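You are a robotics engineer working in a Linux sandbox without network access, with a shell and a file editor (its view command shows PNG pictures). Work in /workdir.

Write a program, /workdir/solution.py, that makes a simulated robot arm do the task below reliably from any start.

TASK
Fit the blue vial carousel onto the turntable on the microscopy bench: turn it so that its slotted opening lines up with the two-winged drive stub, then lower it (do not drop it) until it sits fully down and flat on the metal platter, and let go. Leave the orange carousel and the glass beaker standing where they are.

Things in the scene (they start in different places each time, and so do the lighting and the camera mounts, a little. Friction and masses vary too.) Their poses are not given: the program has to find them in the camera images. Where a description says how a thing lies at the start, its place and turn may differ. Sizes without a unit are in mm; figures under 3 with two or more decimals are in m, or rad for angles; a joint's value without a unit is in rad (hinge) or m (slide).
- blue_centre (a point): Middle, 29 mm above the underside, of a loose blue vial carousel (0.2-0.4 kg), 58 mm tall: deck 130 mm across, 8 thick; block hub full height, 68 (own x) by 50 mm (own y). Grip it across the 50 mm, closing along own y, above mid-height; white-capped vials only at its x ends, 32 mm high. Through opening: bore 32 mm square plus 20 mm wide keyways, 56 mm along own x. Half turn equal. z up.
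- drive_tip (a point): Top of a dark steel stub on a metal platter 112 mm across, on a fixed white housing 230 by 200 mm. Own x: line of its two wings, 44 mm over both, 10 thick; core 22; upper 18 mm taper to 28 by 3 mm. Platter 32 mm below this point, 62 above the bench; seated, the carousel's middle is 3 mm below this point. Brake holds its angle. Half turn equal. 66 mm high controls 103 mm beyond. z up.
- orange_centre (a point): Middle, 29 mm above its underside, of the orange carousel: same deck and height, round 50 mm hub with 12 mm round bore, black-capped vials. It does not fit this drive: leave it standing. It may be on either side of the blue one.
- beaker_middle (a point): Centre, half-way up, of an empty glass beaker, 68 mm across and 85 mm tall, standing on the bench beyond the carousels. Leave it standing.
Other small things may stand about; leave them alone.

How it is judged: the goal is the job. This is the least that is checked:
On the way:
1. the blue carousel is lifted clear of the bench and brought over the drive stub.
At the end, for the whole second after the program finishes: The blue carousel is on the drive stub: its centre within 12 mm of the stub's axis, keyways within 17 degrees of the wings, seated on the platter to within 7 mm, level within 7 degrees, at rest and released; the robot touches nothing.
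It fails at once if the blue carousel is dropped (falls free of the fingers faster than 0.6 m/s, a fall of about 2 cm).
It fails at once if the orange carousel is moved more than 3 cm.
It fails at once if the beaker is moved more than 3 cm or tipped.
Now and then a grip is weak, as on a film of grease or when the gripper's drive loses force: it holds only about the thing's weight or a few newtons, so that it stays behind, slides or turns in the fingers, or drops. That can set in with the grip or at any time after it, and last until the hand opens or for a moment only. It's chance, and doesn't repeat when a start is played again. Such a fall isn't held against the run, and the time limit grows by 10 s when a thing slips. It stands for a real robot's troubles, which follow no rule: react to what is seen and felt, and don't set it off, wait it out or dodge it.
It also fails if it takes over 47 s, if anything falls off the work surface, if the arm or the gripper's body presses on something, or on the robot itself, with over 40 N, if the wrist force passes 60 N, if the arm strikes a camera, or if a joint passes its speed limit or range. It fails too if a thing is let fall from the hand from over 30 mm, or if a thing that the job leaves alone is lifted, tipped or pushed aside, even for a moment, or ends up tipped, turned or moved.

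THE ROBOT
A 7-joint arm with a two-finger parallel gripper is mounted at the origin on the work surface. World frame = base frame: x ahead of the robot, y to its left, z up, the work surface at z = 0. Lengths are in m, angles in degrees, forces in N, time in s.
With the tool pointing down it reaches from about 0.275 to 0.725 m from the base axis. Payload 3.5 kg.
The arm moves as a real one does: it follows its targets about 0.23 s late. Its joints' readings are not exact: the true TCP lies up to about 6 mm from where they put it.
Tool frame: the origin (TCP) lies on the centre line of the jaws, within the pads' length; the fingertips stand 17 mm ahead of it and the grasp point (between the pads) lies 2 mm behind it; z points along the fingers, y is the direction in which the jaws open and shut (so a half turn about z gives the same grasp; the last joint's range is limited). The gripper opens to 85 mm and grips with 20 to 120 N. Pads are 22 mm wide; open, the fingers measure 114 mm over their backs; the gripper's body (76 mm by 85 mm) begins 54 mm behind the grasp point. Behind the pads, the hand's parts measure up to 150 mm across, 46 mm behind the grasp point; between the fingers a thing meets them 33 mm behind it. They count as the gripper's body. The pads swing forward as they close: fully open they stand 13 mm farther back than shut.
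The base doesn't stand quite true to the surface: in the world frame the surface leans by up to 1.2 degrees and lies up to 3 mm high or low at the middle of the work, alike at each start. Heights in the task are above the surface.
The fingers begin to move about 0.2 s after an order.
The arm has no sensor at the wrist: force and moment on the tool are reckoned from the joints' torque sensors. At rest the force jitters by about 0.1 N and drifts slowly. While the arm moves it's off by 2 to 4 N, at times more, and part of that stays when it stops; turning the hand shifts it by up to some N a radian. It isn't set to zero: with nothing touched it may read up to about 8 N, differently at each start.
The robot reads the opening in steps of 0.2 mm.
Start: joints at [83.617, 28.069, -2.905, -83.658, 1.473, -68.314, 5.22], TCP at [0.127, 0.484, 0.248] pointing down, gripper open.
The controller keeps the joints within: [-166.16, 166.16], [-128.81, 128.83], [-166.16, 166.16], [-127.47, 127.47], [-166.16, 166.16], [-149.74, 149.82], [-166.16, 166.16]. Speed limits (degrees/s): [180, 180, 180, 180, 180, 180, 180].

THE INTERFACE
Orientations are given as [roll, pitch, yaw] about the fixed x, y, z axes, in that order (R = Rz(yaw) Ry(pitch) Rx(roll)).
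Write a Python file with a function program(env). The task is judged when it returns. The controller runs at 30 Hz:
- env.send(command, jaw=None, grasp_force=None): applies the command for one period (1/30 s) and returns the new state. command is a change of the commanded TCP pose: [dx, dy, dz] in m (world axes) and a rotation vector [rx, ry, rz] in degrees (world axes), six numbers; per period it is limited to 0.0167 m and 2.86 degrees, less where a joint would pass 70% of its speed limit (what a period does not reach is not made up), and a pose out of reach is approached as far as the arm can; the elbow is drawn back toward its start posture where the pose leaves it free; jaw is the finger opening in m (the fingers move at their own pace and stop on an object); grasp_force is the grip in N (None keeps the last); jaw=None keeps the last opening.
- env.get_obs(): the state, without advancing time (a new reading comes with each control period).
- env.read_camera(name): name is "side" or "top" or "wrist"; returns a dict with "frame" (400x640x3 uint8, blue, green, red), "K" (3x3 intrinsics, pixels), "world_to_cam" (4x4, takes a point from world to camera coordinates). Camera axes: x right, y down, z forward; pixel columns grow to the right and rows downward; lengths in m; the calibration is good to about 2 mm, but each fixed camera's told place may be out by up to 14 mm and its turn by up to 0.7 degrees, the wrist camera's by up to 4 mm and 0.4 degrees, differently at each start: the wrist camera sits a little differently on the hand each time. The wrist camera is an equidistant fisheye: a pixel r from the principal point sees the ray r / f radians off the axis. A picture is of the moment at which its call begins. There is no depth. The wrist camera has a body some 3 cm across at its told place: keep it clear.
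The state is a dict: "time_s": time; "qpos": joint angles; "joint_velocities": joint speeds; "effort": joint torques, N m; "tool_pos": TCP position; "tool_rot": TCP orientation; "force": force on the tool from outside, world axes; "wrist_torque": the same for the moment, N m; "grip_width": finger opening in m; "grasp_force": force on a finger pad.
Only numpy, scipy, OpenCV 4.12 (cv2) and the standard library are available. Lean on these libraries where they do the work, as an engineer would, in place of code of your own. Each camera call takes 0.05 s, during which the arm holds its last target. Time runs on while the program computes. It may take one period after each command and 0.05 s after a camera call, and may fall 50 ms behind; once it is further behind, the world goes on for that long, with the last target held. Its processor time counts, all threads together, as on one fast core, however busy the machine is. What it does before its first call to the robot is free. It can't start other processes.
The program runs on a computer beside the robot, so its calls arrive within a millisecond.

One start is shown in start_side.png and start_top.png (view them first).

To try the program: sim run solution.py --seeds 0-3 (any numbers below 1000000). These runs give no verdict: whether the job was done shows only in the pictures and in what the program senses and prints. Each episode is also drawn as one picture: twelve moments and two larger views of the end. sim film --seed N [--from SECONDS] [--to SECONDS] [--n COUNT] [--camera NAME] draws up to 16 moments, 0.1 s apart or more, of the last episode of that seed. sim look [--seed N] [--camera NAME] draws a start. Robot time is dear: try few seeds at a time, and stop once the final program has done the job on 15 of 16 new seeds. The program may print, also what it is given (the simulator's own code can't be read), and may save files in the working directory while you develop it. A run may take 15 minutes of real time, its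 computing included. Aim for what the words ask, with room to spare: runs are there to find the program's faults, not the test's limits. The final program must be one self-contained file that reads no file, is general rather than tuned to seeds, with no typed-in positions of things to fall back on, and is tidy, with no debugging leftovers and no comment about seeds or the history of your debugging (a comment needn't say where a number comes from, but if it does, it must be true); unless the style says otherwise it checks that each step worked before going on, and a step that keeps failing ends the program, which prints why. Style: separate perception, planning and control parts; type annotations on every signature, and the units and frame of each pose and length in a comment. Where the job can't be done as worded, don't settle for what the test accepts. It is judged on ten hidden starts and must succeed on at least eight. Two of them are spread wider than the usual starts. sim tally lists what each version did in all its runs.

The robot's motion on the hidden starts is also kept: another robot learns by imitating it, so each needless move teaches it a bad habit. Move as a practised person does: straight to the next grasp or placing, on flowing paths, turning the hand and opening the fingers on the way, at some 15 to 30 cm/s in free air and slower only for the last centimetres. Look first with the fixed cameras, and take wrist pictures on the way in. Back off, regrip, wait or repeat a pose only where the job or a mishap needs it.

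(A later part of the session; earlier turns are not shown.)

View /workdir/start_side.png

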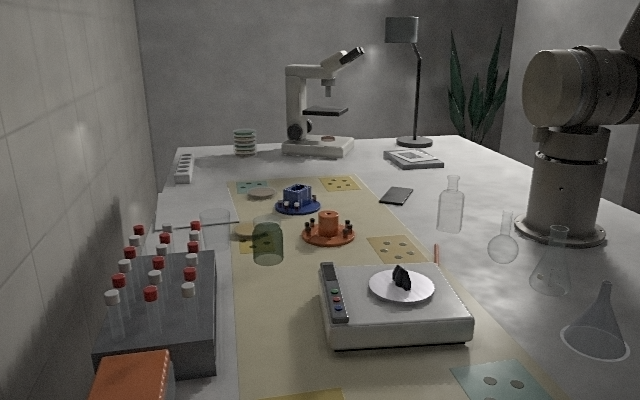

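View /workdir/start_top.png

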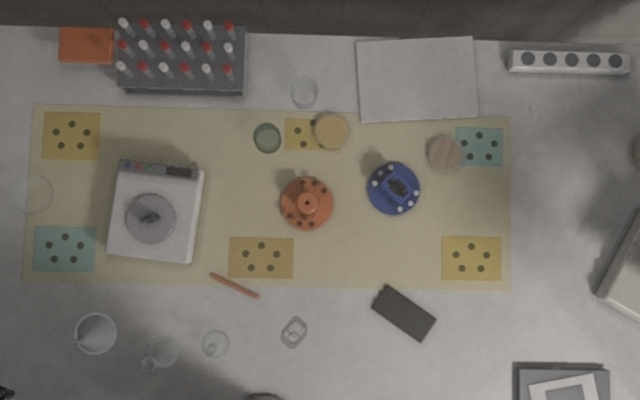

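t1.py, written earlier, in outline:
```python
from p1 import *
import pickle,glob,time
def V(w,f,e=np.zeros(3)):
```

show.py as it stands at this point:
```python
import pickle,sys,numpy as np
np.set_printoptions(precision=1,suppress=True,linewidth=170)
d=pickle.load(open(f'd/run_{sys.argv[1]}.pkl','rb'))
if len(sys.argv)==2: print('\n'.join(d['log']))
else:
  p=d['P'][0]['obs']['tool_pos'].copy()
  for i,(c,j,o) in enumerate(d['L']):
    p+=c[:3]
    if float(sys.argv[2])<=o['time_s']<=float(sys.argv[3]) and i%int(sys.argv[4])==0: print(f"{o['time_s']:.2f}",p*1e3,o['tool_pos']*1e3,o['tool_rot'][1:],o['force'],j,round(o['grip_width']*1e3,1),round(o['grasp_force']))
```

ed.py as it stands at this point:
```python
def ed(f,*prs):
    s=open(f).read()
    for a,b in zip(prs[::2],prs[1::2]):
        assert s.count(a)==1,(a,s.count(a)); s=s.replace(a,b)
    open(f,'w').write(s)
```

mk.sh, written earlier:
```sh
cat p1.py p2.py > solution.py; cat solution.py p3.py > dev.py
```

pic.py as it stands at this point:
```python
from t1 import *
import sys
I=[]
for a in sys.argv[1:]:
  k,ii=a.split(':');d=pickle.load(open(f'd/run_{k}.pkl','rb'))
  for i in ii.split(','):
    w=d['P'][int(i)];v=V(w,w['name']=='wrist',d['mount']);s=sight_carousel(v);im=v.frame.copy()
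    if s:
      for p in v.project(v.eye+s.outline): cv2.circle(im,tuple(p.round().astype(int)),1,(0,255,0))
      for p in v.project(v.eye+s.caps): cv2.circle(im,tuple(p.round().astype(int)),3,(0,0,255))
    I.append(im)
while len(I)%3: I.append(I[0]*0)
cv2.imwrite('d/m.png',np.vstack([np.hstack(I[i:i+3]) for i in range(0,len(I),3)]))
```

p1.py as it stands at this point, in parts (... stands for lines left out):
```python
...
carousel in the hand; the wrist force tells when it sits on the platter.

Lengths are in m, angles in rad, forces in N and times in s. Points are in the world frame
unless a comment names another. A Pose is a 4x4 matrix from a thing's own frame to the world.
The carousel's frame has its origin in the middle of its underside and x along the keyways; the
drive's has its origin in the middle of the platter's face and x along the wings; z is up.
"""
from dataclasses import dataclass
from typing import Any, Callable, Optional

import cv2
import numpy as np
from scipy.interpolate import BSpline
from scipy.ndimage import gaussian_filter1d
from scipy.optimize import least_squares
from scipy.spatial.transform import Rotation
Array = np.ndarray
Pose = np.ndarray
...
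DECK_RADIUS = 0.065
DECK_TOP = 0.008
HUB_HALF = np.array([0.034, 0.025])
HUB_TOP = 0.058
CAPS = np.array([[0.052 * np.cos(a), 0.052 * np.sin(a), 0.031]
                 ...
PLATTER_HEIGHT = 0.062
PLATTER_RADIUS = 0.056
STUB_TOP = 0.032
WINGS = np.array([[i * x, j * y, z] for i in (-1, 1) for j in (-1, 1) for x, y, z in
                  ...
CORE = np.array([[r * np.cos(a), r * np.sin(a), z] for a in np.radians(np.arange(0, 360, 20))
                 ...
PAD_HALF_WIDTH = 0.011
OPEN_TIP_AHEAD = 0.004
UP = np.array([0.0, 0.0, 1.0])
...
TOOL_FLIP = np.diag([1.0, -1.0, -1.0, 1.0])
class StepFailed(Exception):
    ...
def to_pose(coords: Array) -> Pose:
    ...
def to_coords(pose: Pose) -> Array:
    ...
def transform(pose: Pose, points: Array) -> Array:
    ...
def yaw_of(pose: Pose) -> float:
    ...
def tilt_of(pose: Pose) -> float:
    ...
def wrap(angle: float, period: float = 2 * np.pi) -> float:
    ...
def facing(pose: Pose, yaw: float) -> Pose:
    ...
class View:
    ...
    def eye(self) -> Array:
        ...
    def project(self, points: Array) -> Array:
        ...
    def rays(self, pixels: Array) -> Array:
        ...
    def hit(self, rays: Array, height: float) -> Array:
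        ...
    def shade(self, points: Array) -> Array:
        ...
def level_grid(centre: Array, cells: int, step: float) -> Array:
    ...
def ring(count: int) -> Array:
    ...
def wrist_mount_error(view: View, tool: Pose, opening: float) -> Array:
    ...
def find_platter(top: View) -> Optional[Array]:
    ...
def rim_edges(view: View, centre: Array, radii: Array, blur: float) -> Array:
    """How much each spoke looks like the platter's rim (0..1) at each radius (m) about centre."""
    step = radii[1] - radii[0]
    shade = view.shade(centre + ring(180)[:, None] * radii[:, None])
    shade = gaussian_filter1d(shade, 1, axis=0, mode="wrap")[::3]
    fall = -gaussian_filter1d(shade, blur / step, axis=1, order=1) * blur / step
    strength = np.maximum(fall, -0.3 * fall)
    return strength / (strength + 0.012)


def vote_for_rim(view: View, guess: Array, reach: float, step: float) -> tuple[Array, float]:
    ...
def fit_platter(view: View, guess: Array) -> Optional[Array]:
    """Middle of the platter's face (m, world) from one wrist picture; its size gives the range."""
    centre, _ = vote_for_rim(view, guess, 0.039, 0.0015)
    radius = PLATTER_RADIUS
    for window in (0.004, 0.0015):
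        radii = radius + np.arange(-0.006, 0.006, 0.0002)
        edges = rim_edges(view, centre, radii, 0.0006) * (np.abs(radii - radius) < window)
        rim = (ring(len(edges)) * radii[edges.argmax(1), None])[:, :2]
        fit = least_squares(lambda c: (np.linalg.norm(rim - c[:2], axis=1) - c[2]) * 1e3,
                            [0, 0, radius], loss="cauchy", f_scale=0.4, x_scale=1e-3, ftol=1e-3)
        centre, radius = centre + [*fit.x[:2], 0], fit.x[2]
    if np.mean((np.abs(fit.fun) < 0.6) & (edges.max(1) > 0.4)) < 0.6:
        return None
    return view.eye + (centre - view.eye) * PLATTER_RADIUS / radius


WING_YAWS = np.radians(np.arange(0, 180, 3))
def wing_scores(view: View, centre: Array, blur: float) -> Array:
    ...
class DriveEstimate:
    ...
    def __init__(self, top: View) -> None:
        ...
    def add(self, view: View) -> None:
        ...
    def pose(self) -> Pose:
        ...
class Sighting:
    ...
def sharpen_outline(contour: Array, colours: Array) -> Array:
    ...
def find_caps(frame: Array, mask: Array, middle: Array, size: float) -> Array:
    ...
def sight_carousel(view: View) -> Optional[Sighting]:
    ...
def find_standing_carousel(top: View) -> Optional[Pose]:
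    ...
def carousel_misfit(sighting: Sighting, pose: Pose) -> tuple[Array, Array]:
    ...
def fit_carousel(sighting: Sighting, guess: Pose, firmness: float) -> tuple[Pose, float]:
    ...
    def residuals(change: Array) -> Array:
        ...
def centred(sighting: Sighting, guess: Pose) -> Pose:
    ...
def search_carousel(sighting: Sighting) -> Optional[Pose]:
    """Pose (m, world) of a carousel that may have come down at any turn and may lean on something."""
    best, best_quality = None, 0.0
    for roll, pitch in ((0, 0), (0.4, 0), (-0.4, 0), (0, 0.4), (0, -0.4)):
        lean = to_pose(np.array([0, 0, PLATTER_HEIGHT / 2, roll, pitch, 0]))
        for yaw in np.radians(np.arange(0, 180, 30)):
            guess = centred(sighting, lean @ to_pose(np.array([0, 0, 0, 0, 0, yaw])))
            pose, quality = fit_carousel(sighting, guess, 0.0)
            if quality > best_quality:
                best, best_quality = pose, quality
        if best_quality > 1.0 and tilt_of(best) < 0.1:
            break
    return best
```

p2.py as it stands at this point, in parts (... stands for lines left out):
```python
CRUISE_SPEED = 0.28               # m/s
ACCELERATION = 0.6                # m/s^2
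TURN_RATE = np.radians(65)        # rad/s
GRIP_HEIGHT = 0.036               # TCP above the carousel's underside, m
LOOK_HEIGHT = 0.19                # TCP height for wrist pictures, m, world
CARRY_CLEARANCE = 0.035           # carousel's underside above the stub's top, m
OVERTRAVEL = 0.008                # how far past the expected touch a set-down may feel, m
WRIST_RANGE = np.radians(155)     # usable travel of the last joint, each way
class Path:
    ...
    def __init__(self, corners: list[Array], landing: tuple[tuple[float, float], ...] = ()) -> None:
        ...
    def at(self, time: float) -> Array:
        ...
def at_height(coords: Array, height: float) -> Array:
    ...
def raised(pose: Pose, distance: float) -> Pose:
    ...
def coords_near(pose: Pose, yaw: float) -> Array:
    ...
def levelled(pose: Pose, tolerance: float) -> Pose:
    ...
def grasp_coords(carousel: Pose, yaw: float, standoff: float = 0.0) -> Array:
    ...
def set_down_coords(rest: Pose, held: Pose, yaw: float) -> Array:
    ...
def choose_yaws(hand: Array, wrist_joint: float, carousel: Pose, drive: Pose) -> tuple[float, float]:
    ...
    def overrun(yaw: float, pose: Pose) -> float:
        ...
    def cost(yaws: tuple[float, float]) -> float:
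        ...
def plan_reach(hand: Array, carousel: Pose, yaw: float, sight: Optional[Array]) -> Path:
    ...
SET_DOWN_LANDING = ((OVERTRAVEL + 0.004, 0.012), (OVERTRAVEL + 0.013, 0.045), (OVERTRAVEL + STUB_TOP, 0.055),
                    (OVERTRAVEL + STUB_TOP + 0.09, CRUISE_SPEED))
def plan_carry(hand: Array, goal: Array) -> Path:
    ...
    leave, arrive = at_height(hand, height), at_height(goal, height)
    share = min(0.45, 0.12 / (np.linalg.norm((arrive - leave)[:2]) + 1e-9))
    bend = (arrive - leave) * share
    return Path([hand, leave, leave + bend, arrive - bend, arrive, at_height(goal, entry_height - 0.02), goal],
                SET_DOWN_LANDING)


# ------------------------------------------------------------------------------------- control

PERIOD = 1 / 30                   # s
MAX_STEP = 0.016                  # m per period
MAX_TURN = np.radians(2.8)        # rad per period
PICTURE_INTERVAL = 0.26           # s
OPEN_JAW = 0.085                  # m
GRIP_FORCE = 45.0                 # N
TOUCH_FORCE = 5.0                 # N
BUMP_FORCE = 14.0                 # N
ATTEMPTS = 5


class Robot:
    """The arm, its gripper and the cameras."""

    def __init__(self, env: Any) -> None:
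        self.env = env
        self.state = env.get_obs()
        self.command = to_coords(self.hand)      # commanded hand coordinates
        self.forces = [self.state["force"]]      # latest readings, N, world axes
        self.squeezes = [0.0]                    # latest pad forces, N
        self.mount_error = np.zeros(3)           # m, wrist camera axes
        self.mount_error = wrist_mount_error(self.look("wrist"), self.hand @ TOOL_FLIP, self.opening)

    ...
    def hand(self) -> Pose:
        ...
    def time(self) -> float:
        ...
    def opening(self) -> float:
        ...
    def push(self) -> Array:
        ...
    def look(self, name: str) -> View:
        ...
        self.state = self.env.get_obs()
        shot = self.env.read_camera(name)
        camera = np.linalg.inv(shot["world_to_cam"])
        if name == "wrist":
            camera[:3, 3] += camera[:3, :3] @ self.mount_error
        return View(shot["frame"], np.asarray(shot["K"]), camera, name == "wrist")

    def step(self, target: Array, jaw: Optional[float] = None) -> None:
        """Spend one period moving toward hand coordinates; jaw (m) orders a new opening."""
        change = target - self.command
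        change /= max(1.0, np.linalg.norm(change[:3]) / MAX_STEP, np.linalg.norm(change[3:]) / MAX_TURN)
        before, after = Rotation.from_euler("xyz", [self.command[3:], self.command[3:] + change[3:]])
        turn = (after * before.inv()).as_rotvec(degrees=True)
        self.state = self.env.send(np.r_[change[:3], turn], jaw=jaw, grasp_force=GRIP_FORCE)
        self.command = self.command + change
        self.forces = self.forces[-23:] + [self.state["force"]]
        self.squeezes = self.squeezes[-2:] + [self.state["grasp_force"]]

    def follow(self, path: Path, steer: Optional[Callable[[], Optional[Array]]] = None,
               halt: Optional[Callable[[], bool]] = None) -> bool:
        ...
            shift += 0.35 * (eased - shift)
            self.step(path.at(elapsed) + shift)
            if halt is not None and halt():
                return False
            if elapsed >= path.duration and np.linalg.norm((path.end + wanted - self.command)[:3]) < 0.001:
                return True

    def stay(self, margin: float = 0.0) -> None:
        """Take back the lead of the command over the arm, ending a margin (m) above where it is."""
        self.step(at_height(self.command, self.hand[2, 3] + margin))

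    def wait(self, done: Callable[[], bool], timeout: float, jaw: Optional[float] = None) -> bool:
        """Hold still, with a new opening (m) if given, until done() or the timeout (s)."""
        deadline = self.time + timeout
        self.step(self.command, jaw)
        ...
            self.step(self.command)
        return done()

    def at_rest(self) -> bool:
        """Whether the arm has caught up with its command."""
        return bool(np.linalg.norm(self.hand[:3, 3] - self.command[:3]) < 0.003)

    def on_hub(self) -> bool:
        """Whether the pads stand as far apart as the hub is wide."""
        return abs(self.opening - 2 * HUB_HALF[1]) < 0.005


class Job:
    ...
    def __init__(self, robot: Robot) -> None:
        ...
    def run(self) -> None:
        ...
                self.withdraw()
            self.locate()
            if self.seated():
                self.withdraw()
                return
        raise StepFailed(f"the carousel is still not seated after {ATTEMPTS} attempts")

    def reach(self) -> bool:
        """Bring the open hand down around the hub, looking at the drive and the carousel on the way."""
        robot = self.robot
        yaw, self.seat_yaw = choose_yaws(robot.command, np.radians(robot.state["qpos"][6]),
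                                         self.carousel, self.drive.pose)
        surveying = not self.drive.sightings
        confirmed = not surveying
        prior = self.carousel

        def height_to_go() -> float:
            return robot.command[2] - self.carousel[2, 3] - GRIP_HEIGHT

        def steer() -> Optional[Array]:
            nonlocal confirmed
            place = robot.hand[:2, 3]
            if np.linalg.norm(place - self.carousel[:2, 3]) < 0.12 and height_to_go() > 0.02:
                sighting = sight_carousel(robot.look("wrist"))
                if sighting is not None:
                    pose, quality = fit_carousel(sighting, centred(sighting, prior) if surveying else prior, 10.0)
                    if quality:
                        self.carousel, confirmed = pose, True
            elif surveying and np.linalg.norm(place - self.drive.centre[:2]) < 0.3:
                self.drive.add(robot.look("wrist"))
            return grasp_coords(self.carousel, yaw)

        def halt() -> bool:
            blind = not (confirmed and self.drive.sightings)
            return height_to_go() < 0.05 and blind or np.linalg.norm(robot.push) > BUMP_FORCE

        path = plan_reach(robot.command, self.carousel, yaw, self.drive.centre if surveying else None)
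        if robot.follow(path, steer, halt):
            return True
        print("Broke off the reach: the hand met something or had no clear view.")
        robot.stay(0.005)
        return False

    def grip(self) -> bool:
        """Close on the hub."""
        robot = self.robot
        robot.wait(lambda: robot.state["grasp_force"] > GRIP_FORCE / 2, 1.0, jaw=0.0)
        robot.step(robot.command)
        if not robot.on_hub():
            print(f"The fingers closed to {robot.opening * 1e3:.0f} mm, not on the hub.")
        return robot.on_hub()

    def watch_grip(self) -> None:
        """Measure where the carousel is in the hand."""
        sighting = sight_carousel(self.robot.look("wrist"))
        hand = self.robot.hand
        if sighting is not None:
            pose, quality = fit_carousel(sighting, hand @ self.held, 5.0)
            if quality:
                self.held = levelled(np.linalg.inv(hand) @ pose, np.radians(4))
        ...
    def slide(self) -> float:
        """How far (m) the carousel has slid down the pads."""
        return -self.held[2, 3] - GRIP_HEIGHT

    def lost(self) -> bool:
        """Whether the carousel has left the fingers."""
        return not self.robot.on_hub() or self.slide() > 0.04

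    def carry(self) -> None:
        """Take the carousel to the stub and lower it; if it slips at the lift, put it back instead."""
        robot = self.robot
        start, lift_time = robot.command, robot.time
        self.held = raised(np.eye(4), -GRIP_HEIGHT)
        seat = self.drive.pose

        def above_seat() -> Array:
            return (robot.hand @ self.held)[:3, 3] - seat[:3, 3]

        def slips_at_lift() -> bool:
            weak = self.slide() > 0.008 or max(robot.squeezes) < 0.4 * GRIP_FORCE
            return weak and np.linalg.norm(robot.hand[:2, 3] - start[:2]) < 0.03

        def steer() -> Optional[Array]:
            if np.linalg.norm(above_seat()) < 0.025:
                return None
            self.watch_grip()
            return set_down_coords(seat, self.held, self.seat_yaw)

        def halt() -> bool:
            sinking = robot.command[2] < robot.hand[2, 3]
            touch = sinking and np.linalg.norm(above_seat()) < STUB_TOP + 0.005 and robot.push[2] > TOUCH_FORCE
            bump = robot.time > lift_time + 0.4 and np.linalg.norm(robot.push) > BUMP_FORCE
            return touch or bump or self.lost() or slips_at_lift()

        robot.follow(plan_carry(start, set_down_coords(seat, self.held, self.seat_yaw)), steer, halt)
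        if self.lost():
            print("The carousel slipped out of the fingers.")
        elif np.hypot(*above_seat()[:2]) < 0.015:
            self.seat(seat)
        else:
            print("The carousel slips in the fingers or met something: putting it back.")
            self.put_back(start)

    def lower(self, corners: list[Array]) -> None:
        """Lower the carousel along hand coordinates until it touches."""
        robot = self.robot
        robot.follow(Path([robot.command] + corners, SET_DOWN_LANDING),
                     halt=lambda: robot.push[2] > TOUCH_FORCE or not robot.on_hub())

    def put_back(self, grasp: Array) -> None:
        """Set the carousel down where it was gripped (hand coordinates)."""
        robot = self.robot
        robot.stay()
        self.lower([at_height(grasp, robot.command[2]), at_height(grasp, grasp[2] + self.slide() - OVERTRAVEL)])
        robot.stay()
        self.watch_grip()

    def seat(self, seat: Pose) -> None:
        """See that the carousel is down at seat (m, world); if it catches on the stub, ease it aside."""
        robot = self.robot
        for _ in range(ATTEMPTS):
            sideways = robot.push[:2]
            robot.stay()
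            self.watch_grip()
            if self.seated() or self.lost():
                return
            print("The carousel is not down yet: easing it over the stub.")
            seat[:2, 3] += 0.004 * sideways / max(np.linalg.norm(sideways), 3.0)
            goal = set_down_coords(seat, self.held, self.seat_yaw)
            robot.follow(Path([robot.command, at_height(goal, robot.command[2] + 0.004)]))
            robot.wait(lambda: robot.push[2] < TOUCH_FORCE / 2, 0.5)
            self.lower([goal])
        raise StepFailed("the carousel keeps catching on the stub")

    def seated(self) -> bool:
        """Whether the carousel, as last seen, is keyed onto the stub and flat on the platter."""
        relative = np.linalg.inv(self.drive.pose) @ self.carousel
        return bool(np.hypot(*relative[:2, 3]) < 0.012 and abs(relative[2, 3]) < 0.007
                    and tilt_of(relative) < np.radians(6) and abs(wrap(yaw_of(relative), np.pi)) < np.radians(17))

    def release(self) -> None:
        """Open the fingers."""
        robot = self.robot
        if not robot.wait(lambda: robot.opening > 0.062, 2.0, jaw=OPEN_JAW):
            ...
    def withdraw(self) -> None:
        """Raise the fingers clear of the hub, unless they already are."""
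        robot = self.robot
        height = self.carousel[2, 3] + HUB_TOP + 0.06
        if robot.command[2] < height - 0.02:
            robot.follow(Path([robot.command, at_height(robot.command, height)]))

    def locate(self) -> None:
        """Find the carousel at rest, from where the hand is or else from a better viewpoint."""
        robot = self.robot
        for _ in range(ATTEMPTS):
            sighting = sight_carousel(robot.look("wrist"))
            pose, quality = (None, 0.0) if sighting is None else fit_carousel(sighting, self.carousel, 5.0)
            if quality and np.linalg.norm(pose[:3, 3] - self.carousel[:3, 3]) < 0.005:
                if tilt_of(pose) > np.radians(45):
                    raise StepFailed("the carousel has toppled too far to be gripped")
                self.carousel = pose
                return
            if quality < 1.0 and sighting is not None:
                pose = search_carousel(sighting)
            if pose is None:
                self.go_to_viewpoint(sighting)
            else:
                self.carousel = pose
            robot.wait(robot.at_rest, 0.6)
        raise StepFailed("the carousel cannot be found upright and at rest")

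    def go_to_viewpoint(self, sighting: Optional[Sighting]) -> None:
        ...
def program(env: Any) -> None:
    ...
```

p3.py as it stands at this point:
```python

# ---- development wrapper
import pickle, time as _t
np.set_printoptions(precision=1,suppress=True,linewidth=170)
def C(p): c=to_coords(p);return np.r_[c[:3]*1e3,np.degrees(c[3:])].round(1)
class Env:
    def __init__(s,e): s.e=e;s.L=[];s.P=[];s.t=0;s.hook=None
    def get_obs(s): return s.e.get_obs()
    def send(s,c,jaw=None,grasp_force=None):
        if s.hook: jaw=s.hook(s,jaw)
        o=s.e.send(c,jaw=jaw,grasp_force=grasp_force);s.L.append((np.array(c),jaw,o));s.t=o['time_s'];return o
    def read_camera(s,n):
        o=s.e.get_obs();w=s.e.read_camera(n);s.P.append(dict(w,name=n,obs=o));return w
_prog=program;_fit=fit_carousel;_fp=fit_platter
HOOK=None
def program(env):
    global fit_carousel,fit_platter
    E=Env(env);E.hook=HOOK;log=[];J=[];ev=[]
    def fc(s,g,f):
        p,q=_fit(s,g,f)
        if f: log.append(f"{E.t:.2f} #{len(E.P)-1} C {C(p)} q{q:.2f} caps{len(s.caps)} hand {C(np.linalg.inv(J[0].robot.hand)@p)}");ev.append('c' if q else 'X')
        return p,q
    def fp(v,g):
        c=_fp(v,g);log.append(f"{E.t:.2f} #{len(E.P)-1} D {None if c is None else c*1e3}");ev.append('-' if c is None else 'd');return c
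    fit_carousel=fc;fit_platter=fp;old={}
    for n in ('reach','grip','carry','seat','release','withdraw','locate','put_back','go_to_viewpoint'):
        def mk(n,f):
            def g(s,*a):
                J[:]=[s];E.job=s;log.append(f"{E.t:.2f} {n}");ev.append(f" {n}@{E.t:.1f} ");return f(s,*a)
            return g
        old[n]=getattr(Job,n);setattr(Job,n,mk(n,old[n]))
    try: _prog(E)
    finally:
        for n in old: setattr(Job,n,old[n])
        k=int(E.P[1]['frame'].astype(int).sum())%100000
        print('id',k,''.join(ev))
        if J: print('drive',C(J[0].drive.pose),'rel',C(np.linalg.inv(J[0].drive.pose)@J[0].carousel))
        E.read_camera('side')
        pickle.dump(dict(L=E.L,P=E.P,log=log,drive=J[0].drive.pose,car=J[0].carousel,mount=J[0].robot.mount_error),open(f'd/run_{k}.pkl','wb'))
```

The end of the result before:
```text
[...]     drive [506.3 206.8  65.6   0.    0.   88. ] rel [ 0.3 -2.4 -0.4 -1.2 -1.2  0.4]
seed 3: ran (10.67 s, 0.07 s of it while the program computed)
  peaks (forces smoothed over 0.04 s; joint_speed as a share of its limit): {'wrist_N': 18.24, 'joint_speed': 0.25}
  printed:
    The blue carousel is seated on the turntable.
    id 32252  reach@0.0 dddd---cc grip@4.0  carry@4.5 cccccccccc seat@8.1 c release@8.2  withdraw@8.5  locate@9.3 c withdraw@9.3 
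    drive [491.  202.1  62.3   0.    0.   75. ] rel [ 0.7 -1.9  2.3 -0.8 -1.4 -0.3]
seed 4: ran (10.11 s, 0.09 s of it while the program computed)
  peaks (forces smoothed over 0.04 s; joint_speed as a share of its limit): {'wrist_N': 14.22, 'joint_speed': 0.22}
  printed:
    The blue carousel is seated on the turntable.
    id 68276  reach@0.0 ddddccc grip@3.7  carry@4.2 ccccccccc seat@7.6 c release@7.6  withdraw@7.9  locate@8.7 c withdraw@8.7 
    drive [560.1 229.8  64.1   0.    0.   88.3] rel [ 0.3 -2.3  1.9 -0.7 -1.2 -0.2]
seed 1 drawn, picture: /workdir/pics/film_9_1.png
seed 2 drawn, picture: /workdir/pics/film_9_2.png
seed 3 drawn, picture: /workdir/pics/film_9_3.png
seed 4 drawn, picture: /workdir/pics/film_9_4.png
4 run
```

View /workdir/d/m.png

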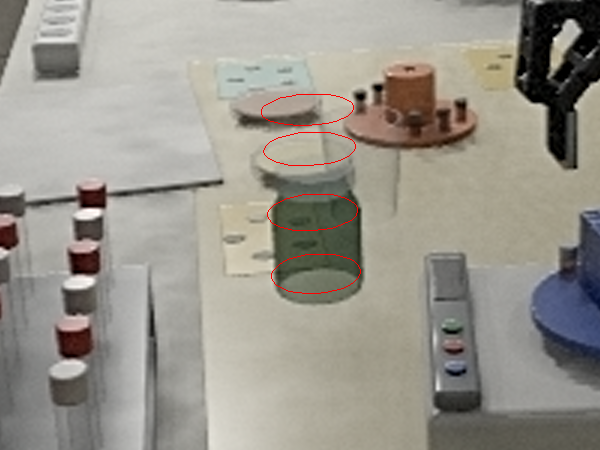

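```bash
cd /workdir; cat > t3.py <<'E'
from t1 import *
import sys
rows=[]
for k in sys.argv[1:]:
  d=pickle.load(open(f'd/run_{k}.pkl','rb'));D=d['drive'];r=[]
  for w in d['P'][2:7]+[d['P'][-2]]:
    v=V(w,True,d['mount']);last=w is d['P'][-2];c=None if last else fit_platter(v,D[:3,3])
    F=d['car'] if last else D; st=.00022 if last else .00045
    g=transform(F,level_grid(np.array([0,0,.032*last]),158,st));im=cv2.remap(v.frame,v.project(g).astype('f4'),None,cv2.INTER_CUBIC)
    if last: im=(255*(im/255)**.5).astype('u1')
    px=lambda P:(transform(np.linalg.inv(F),v.hit(transform(F,P)-v.eye,F[2,3]+.032*last))[:,:2]/st+158).round().astype('i4')
    for p in px(np.r_[WINGS,ring(16)*.056]): cv2.circle(im,tuple(p),1,(0,0,255))
    cv2.putText(im,k if last else 'none' if c is None else str(((c-D[:3,3])*1e3).round(1)),(3,15),0,.5,(0,255,255));r.append(im)
  rows.append(np.hstack(r))
cv2.imwrite('d/m.png',np.vstack(rows))
E
python3 t3.py 71883 55616 32252 68276; python3 show.py 55616 | head -12; python3 show.py 32252 | head -12
```

View /workdir/d/m.png

```text
0.00 reach
1.12 #2 D None
1.40 #3 D None
1.68 #4 D [505.7 207.2  66. ]
1.97 #5 D [506.6 206.6  65.4]
2.25 #6 D None
2.53 #7 D None
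2.82 #8 D None
3.10 #9 C [ 451.2 -210.1   -2.9   -0.9   -1.1   59.1] q1.27 caps3 hand [ -64.4  -36.9 -190.    -0.7   -1.1   -1.2]
3.38 #10 C [ 451.  -209.3   -3.1   -0.8   -1.7   59. ] q1.21 caps3 hand [ -13.9   -1.4 -149.1   -0.3   -1.7    0.1]
3.67 #11 C [ 450.5 -208.8   -2.6   -1.1   -1.    59.3] q1.29 caps3 hand [ -0.4   3.5 -93.7  -0.8  -1.    0.4]
4.12 grip
0.00 reach
1.13 #2 D [489.7 202.   61.6]
1.42 #3 D [490.2 202.2  62.6]
1.70 #4 D [490.6 202.1  63.8]
1.98 #5 D [491.7 202.2  61.5]
2.27 #6 D None
2.55 #7 D None
2.83 #8 D None
3.12 #9 C [ 471.5 -183.6   -1.7   -0.1   -1.4   57.2] q1.42 caps5 hand [ -28.1  -29.6 -182.6    0.1   -1.3   -0.7]
3.40 #10 C [ 471.3 -183.5   -1.6   -0.7   -1.4   56.5] q1.30 caps4 hand [   3.5    2.2 -132.1   -0.3   -1.4   -0.3]
4.05 grip
4.55 carry
```

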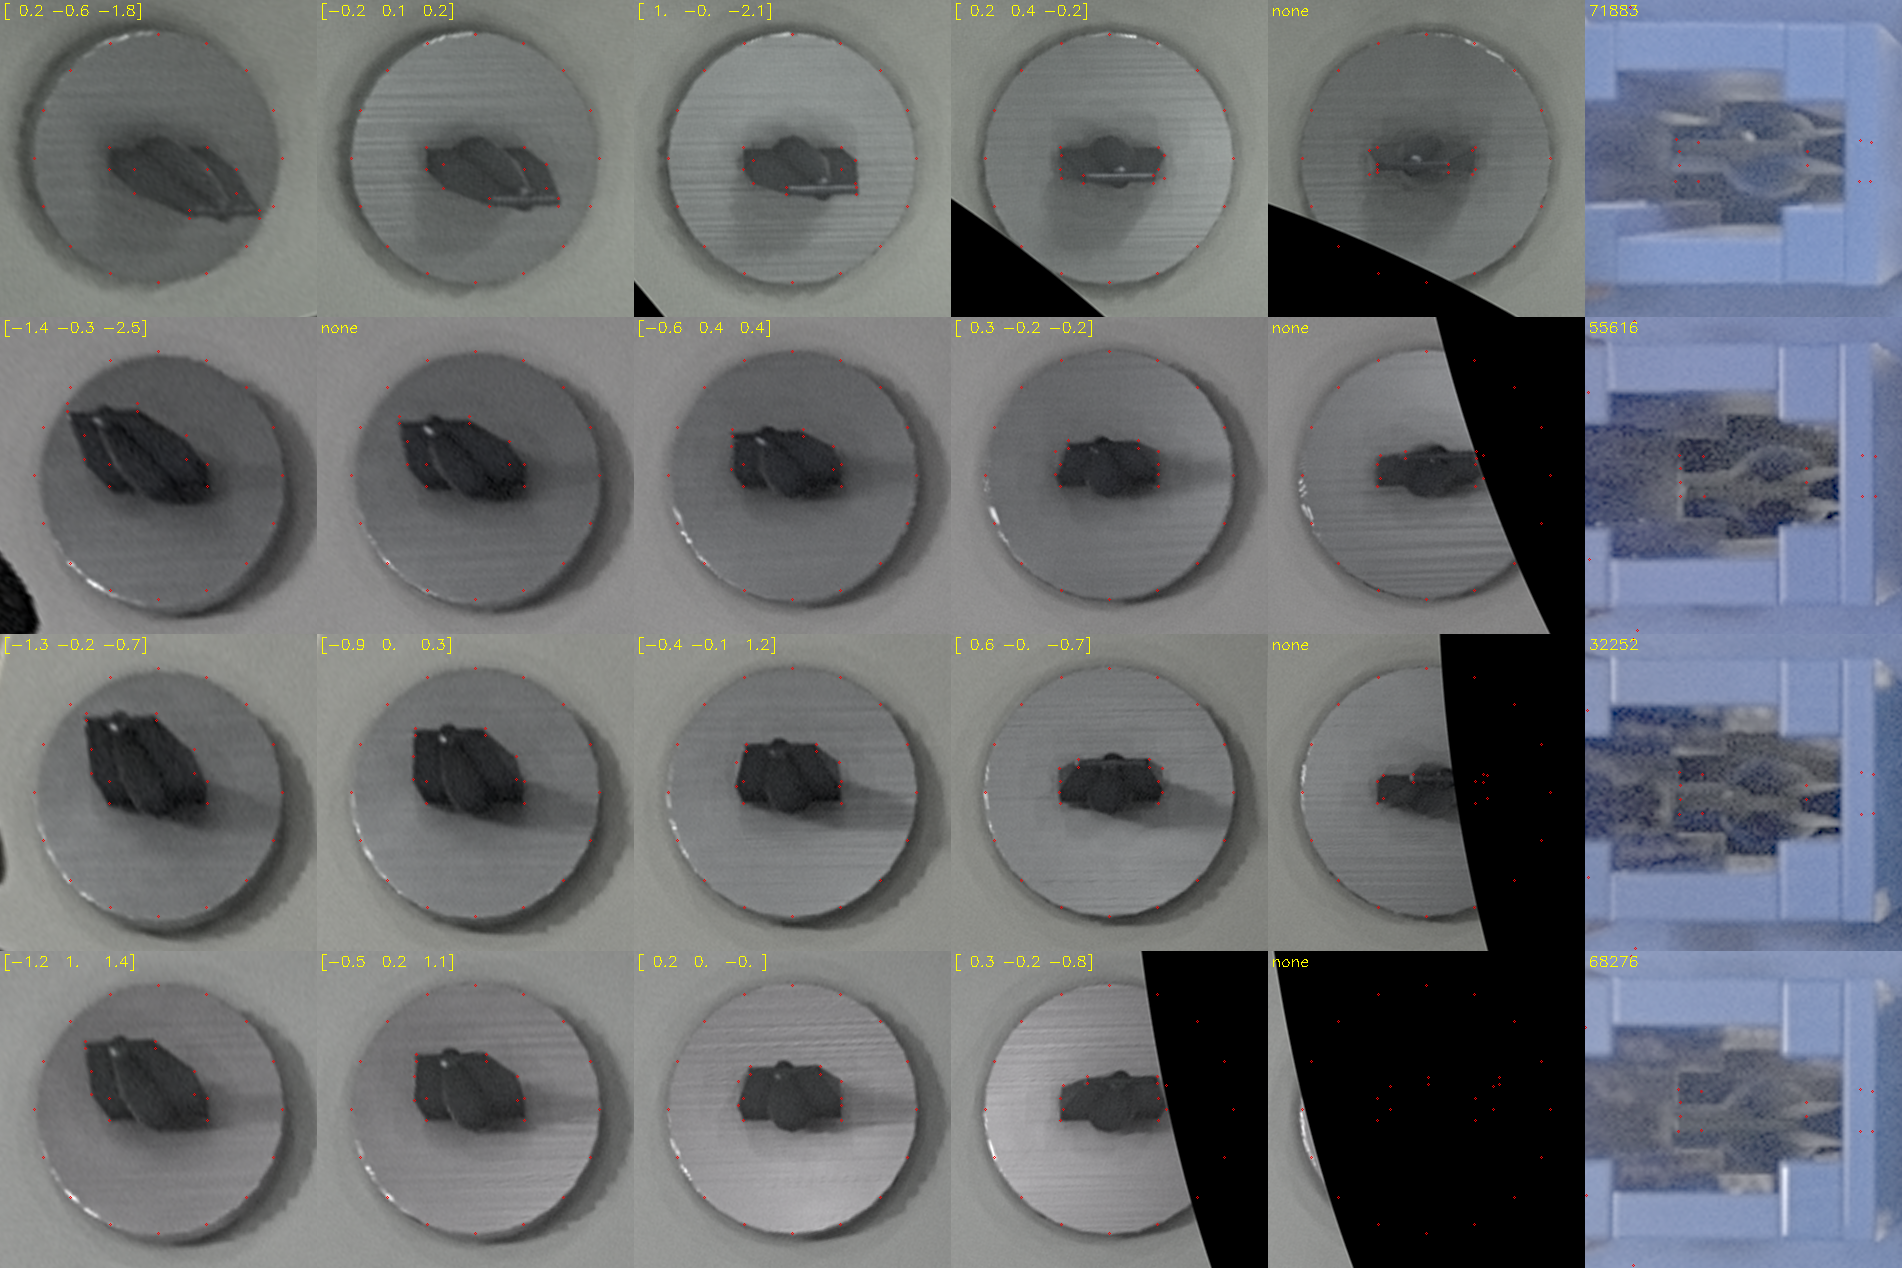

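```bash
cd /workdir; python3 - <<'E'
from ed import ed
ed('p1.py','''    strength = np.maximum(fall, -0.3 * fall)
''','''    # Toward the camera the platter's dark side wall shows, and the wall's foot must not count as rim.
    far_side = ring(len(fall)) @ (centre - view.eye) + PLATTER_RADIUS > 0
    strength = np.maximum(fall, -np.where(far_side, 0.8, 0.2)[:, None] * fall)
''',"(np.abs(fit.fun) < 0.6) & (edges.max(1) > 0.4)) < 0.6","(np.abs(fit.fun) < 0.9) & (edges.max(1) > 0.35)) < 0.6",
"    best, best_quality = None, 0.0\n","    if len(sighting.caps) < 2:\n        return None\n    best, best_quality = None, 0.9\n")
s=open('p2.py').read()
a=s.index('    def reach(');b=s.index('    def grip(')
s=s[:a]+'''    def reach(self) -> bool:
        """Bring the open hand down around the hub, looking at the drive and the carousel on the way."""
        robot = self.robot
        yaw, self.seat_yaw = choose_yaws(robot.command, np.radians(robot.state["qpos"][6]),
                                         self.carousel, self.drive.pose)
        surveying = not self.drive.sightings
        confirmed = not surveying

        def height_to_go() -> float:
            return robot.command[2] - self.carousel[2, 3] - GRIP_HEIGHT

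        def steer() -> Optional[Array]:
            nonlocal confirmed
            if np.linalg.norm(robot.hand[:2, 3] - self.carousel[:2, 3]) > 0.12:
                if surveying and robot.wrist_sees(self.drive.centre + PLATTER_RADIUS * ring(8)):
                    self.drive.add(robot.look("wrist"))
            elif height_to_go() > 0.015 and (sighting := sight_carousel(robot.look("wrist"))):
                guess = self.carousel if confirmed else centred(sighting, self.carousel)
                pose, quality = fit_carousel(sighting, guess, 5.0)
                if quality:
                    self.carousel, confirmed = pose, True
            return grasp_coords(self.carousel, yaw)

        def halt() -> bool:
            blind = not (confirmed and self.drive.sightings)
            return (blind and height_to_go() < 0.05) or robot.bumped()

        path = plan_reach(robot.command, self.carousel, yaw, self.drive.centre if surveying else None)
        if robot.follow(path, steer, halt):
            return True
        print("Broke off the reach: the hand met something or had no clear view.")
        robot.stay()
        self.withdraw()
        if not self.drive.sightings:
            self.survey()
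        return False

    def survey(self) -> None:
        """Look at the drive from above, if it was not seen well on the way."""
        for offset in 0.05 * ring(3):
            self.hover((self.drive.centre + offset)[:2])
            self.drive.add(self.robot.look("wrist"))
            if self.drive.sightings:
                self.hover(self.carousel[:2, 3])
                return
        raise StepFailed("the wrist camera cannot make out the platter")

'''+s[b:]
a=s.index('    def carry(');b=s.index('    def seated(')
s=s[:a]+'''    def carry(self) -> None:
        """Take the carousel to the stub and seat it; if the grip fails at the lift, put it back."""
        robot = self.robot
        grasp, seat = robot.command, self.drive.pose
        self.held = raised(np.eye(4), -GRIP_HEIGHT)
        origin = to_pose(grasp) @ self.held

        def slips_at_lift() -> bool:
            weak = self.slide() > 0.008 or max(robot.squeezes) < 0.4 * GRIP_FORCE
            return weak and np.linalg.norm(robot.hand[:2, 3] - grasp[:2]) < 0.015

        path = plan_carry(grasp, set_down_coords(seat, self.held, self.seat_yaw))
        self.set_down(path, seat, slips_at_lift)
        if self.lost():
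            print("The carousel slipped out of the fingers.")
        elif np.linalg.norm(self.carousel[:2, 3] - seat[:2, 3]) < 0.015:
            self.seat(seat)
        else:
            print("The grip is weak or the carousel met something: putting it back.")
            self.put_back(origin, grasp[5])

    def set_down(self, path: Path, rest: Pose, abort: Optional[Callable[[], bool]] = None) -> None:
        """Take the carousel along a path toward rest (m, world), watching the grip, until it touches."""
        robot = self.robot
        start = robot.time

        def distance() -> float:
            return float(np.linalg.norm((robot.hand @ self.held)[:3, 3] - rest[:3, 3]))

        def steer() -> Optional[Array]:
            if distance() < 0.015:
                return None
            self.watch_grip()
            return set_down_coords(rest, self.held, path.end[5])

        def halt() -> bool:
            landing = robot.command[2] < robot.hand[2, 3] and distance() < STUB_TOP + 0.005
            contact = (landing and robot.push[2] > TOUCH_FORCE) or robot.bumped()
            return (contact and robot.time > start + JOLT_TIME) or self.lost() or (abort is not None and abort())

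        robot.follow(path, steer, halt)
        robot.stay()
        self.watch_grip()

    def put_back(self, origin: Pose, yaw: float) -> None:
        """Set the carousel down at origin (m, world), where it was gripped with that hand yaw (rad)."""
        robot = self.robot
        for _ in range(ATTEMPTS):
            goal = set_down_coords(origin, self.held, yaw)
            plan = plan_descent if np.linalg.norm((goal - robot.command)[:2]) < 0.08 else plan_carry
            self.set_down(plan(robot.command, goal), origin)
            if self.lost() or self.carousel[2, 3] < origin[2, 3] + 0.005:
                return
        raise StepFailed("the carousel cannot be put back")

    def seat(self, seat: Pose) -> None:
        """See that the carousel is down at seat (m, world); if it catches on the stub, ease it aside."""
        robot = self.robot
        for _ in range(ATTEMPTS):
            if self.seated() or self.lost():
                return
            print("The carousel is not down yet: easing it over the stub.")
            sideways = robot.push[:2]
            seat[:2, 3] += 0.004 * sideways / max(np.linalg.norm(sideways), 3.0)
            goal = set_down_coords(seat, self.held, self.seat_yaw)
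            robot.follow(Path([robot.command, at_height(goal, robot.command[2] + 0.003)]))
            robot.wait(lambda: robot.push[2] < TOUCH_FORCE / 2, 0.5)
            self.set_down(plan_descent(robot.command, goal), seat)
        raise StepFailed("the carousel keeps catching on the stub")

'''+s[b:]
a=s.index('    def locate(');b=s.index('def program(')
s=s[:a]+'''    def hover(self, place: Array) -> None:
        """Take the empty hand up and over a place (x, y in m, world) for a wrist picture."""
        robot = self.robot
        above = at_height(robot.command, max(robot.command[2], LOOK_HEIGHT + 0.02))
        robot.follow(Path([robot.command, above, np.r_[place, above[2], 0, 0, above[5]]]))
        robot.wait(robot.at_rest, 0.6)

    def locate(self) -> None:
        """Find the carousel at rest, from where the hand is or else from a better viewpoint."""
        robot = self.robot
        for _ in range(2 * ATTEMPTS):
            sighting = sight_carousel(robot.look("wrist"))
            pose, quality = fit_carousel(sighting, self.carousel, 5.0) if sighting else (None, 0.0)
            if quality and np.linalg.norm(pose[:3, 3] - self.carousel[:3, 3]) < 0.005:
                if tilt_of(pose) > np.radians(45):
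                    raise StepFailed("the carousel has toppled too far to be gripped")
                self.carousel = pose
                return
            if sighting and quality < 1.0:
                pose = search_carousel(sighting)
            if pose is None:
                self.hover(self.blue_place())
            else:
                self.carousel = pose
                robot.wait(robot.at_rest, 0.6)
        raise StepFailed("the carousel cannot be found upright and at rest")

    def blue_place(self) -> Array:
        """Rough place (x, y in m, world) of the carousel, from the first camera that sees it in reach."""
        for name in ("wrist", "top", "side"):
            if sighting := sight_carousel(self.robot.look(name)):
                place = sighting.view.hit(sighting.middle, HUB_TOP / 2)[:2]
                if 0.25 < np.hypot(*place) < 0.75:
                    return place
        raise StepFailed("the carousel is out of sight or out of reach")


'''+s[b:]
open('p2.py','w').write(s)
ed('p2.py','''

# ------------------------------------------------------------------------------------- control''','''

def plan_descent(hand: Array, goal: Array) -> Path:
    """Path down to a goal that lies nearly below the hand."""
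    return Path([hand, at_height(goal, hand[2]), at_height(goal, (hand[2] + goal[2]) / 2), goal], SET_DOWN_LANDING)


# ------------------------------------------------------------------------------------- control''',
"ATTEMPTS = 5","JOLT_TIME = 0.15                  # s for which the force reading rings after a grip\nATTEMPTS = 5",
'''        self.mount_error = wrist_mount_error(self.look("wrist"), self.hand @ TOOL_FLIP, self.opening)
''','''        view = self.look("wrist")
        self.mount_error = wrist_mount_error(view, self.hand @ TOOL_FLIP, self.opening)
        self.wrist_camera = replace(view, camera=np.linalg.inv(self.hand) @ view.camera)   # hand frame, m
''',
'''    def step(self''','''    def wrist_sees(self, points: Array) -> bool:
        """Whether all the points (m, world) are now near the wrist camera and within its picture."""
        camera = self.wrist_camera
        local = transform(np.linalg.inv(self.hand), points)
        pixels = camera.project(local)
        near = np.linalg.norm(local - camera.eye, axis=1).mean() < 0.42
        return bool(near and np.all((pixels > -15) & (pixels < np.array(camera.frame.shape[1::-1]) + 15)))

    def step(self''',
'''    def stay(self, margin: float = 0.0) -> None:
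        """Take back the lead of the command over the arm, ending a margin (m) above where it is."""
        self.step(at_height(self.command, self.hand[2, 3] + margin))''','''    def stay(self) -> None:
        """Stop rising or sinking: take back the command's lead over the arm's height."""
        self.step(at_height(self.command, self.hand[2, 3]))''',
'''    def on_hub(''','''    def bumped(self) -> bool:
        """Whether the hand or its load has run into something."""
        return bool(np.linalg.norm(self.push) > BUMP_FORCE)

    def on_hub(''')
ed('p1.py',"import dataclass","import dataclass, replace")
ed('p3.py',"'go_to_viewpoint'","'hover'")
E
sh mk.sh; for s in $(seq 100 159); do f=$(sim look --seed $s --camera top | awk '{print $2}'); mv $f d/T_$s.png; done
cat > t4.py <<'E'
from t1 import *
import p1
for f in glob.glob('d/run_*'):
  d=pickle.load(open(f,'rb'));D=d['drive'];g=DriveEstimate(V(d['P'][1],False)).centre
  print(f,[None if (c:=fit_platter(V(w,True,d['mount']),g)) is None else ((c-D[:3,3])*1e3).round(1).tolist() for w in d['P'][2:9]])
top=V(d['P'][1],False);vf=p1.vote_for_rim;S=[]
def v2(*a): r=vf(*a);S.append(round(r[1],2));return r
p1.vote_for_rim=v2;I=[]
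for f in sorted(glob.glob('d/T_*')):
  top.frame=cv2.imread(f);S.clear()
  try: D=DriveEstimate(top).pose
  except Exception as e: print(f,e,S);continue
  c=find_standing_carousel(top);print(f[4:7],sorted(S)[::-1][:2],C(D)[[0,1,5]],C(c)[[0,1,5]])
  for F,z in ((D,0),(c,.03)): I.append(cv2.remap(top.frame,top.project(transform(F,level_grid(np.array([0,0,z]),60,.0013))).astype('f4'),None,1))
while len(I)%12: I.append(I[0]*0)
cv2.imwrite('d/m.png',np.vstack([np.hstack(I[i:i+12]) for i in range(0,len(I),12)]))
E
python3 t4.py
```

View /workdir/d/m.png

```text
d/run_71883.pkl [[0.2, -0.6, -1.8], [-0.8, 0.3, 1.0], [1.0, -0.0, -2.0], [0.2, 0.4, -0.2], [-1.2, 0.3, 0.6], [-0.9, -0.3, 2.4], [-1.2, -1.0, 1.9]]
d/run_32252.pkl [[-1.3, -0.1, -0.7], [-0.9, 0.1, 0.4], [-0.6, 0.1, 2.2], [0.4, -0.1, -0.3], None, None, None]
d/run_44383.pkl [[-0.6, 0.6, -0.2], [-0.4, 0.4, 0.4], [-0.1, 0.1, 0.4], [0.1, -0.1, 0.3], None, None, None]
d/run_68276.pkl [[-1.4, 1.0, 1.7], [-0.7, 0.4, 1.8], [0.2, 0.0, -0.1], [0.3, -0.2, -0.8], None, None, None]
d/run_55616.pkl [[-1.8, 0.1, -2.0], [-1.0, 0.1, -1.2], [-0.7, 0.5, 0.6], [0.4, -0.2, 0.0], None, None, None]
100 [0.8, 0.51] [544.5 268.5  87.6] [ 458.7 -230.2    2. ]
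101 [0.56, 0.52] [570.5 260.5  77.1] [ 544.7 -264.8   44. ]
102 [0.53, 0.53] [896.5 360.5  81.5] [ 446.2 -162.7  121. ]
103 [0.79, 0.5] [508.5 230.5 -70.4] [ 434.3 -205.4   34. ]
104 [0.61, 0.53] [560.5 274.5  78.9] [622.9  15.2 148. ]
105 [0.65, 0.56] [540.5 236.5  89.7] [ 608.3 -283.3   47. ]
106 [0.55, 0.54] [548.5 228.5 -70.9] [ 313.8 -311.4   31. ]
107 [0.79, 0.5] [546.5 248.5 -85.8] [ 557.8 -156.3   59. ]
108 [0.72, 0.47] [558.5 244.5  79.6] [ 560.5 -111.5  128. ]
109 [0.53, 0.51] [494.5 298.5  89.6] [ 456.8 -240.2  144. ]
110 [0.55, 0.47] [548.5 264.5  75.3] [ 564.3 -143.2  131. ]
111 [0.58, 0.56] [504.5 296.5  71.3] [ 609.9 -100.8  178. ]
112 [0.73, 0.52] [488.5 282.5  66.4] [553.9 -34.7 136. ]
113 [0.52, 0.48] [502.5 202.5  88.3] [ 653.4 -232.1   45. ]
114 [0.5, 0.5] [512.5 224.5 -63. ] [ 556.6 -362.7  153. ]
115 [0.71, 0.53] [522.5 278.5  77.7] [509.1 -70.2   1. ]
116 [0.57, 0.55] [472.5 280.5 -81.1] [546.2 -10.8   3. ]
117 [0.8, 0.5] [530.5 214.5 -89.1] [ 380.  -200.4  178. ]
118 [0.55, 0.49] [562.5 316.5  81.1] [579.9  23.1  22. ]
119 [0.75, 0.5] [532.5 294.5 -82. ] [ 445.7 -343.    36. ]
120 [0.67, 0.48] [558.5 206.5 -81.1] [ 502.6 -396.7  164. ]
121 [0.81, 0.5] [524.5 250.5 -85.3] [ 407.  -116.5  174. ]
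122 [0.6, 0.53] [560.5 238.5 -77. ] [ 647.  -284.2  151. ]
123 [0.61, 0.56] [512.5 206.5  70.8] [ 520.2 -141.6   34. ]
124 [0.55, 0.51] [488.5 226.5  79.8] [605.7 -10.3  65. ]
125 [0.53, 0.48] [552.5 260.5  67.2] [ 291.2 -303.2  160. ]
126 [0.6, 0.46] [498.5 308.5  76.6] [ 558.4 -279.8    9. ]
127 [0.53, 0.51] [466.5 216.5 -88.9] [ 445.7 -136.   178. ]
128 [0.81, 0.55] [520.5 262.5  74. ] [489.8   4.9 157. ]
129 [0.55, 0.53] [918.5 334.5  13.4] [477.4 -15.4 165. ]
130 [0.52, 0.51] [506.5 202.5 -87.6] [ 364.  -296.8  156. ]
131 [0.54, 0.5] [526.5 272.5  69.7] [519.5  33.9   0. ]
132 [0.63, 0.52] [480.5 264.5 -65.6] [ 487.5 -292.9   10. ]
133 [0.61, 0.48] [542.5 256.5 -81.7] [ 570.  -151.4   34. ]
134 [0.72, 0.46] [554.5 276.5  87.4] [544.3  53.5  39. ]
135 [0.68, 0.56] [510.5 222.5  85.5] [ 521.9 -200.2  131. ]
136 [0.76, 0.52] [504.5 216.5 -74.5] [ 562.7 -230.     6. ]
137 [0.57, 0.54] [ 910.5 -569.5  -65.2] [ 401.2 -240.9  127. ]
138 [0.76, 0.54] [536.5 290.5 -66.2] [ 442.2 -315.6   47. ]
139 [0.83, 0.47] [494.5 268.5 -77.5] [ 489.4 -152.9  150. ]
140 [0.63, 0.5] [554.5 268.5 -89.1] [ 504.9 -180.   163. ]
141 [0.81, 0.53] [554.5 300.5  86.4] [ 418.  -217.4  154. ]
142 [0.56, 0.5] [486.5 230.5 -73. ] [450.1  33.    9. ]
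143 [0.77, 0.51] [536.5 226.5 -88.5] [ 279.8 -313.6  154. ]
144 [0.6, 0.52] [494.5 278.5  78.6] [532.7  -4.8  36. ]
145 [0.67, 0.52] [514.5 224.5 -79.6] [ 533.3 -221.   121. ]
146 [0.66, 0.46] [550.5 224.5 -82.6] [ 362.2 -236.8   68. ]
147 [0.78, 0.47] [504.5 288.5  71.7] [ 531.9 -238.9  155. ]
148 [0.56, 0.55] [536.5 238.5  84.7] [488.8 -71.2 131. ]
149 [0.54, 0.52] [ 912.5 -595.5   87.8] [570.3 -90.8 150. ]
150 [0.75, 0.52] [470.5 312.5 -81.5] [ 398.  -128.8   49. ]
151 [0.73, 0.52] [500.5 234.5 -87.5] [577.7  39.5  24. ]
152 [0.68, 0.47] [518.5 248.5 -87.9] [ 515.7 -127.6  179. ]
153 [0.53, 0.52] [ 900.5 -599.5  -89.3] [ 460.3 -302.3   42. ]
154 [0.82, 0.56] [538.5 262.5 -78.8] [468.7 -21.7 145. ]
155 [0.58, 0.53] [524.5 266.5  76.8] [ 456.7 -357.4  103. ]
156 [0.55, 0.5] [502.5 192.5  73.3] [ 576.5 -173.6  122. ]
157 [0.83, 0.44] [502.5 268.5  80.3] [620.3 -49.7   5. ]
158 [0.57, 0.48] [564.5 306.5 -79.1] [ 549.8 -160.2   79. ]
159 [0.69, 0.54] [526.5 262.5 -70.7] [ 371.7 -333.9  166. ]
```

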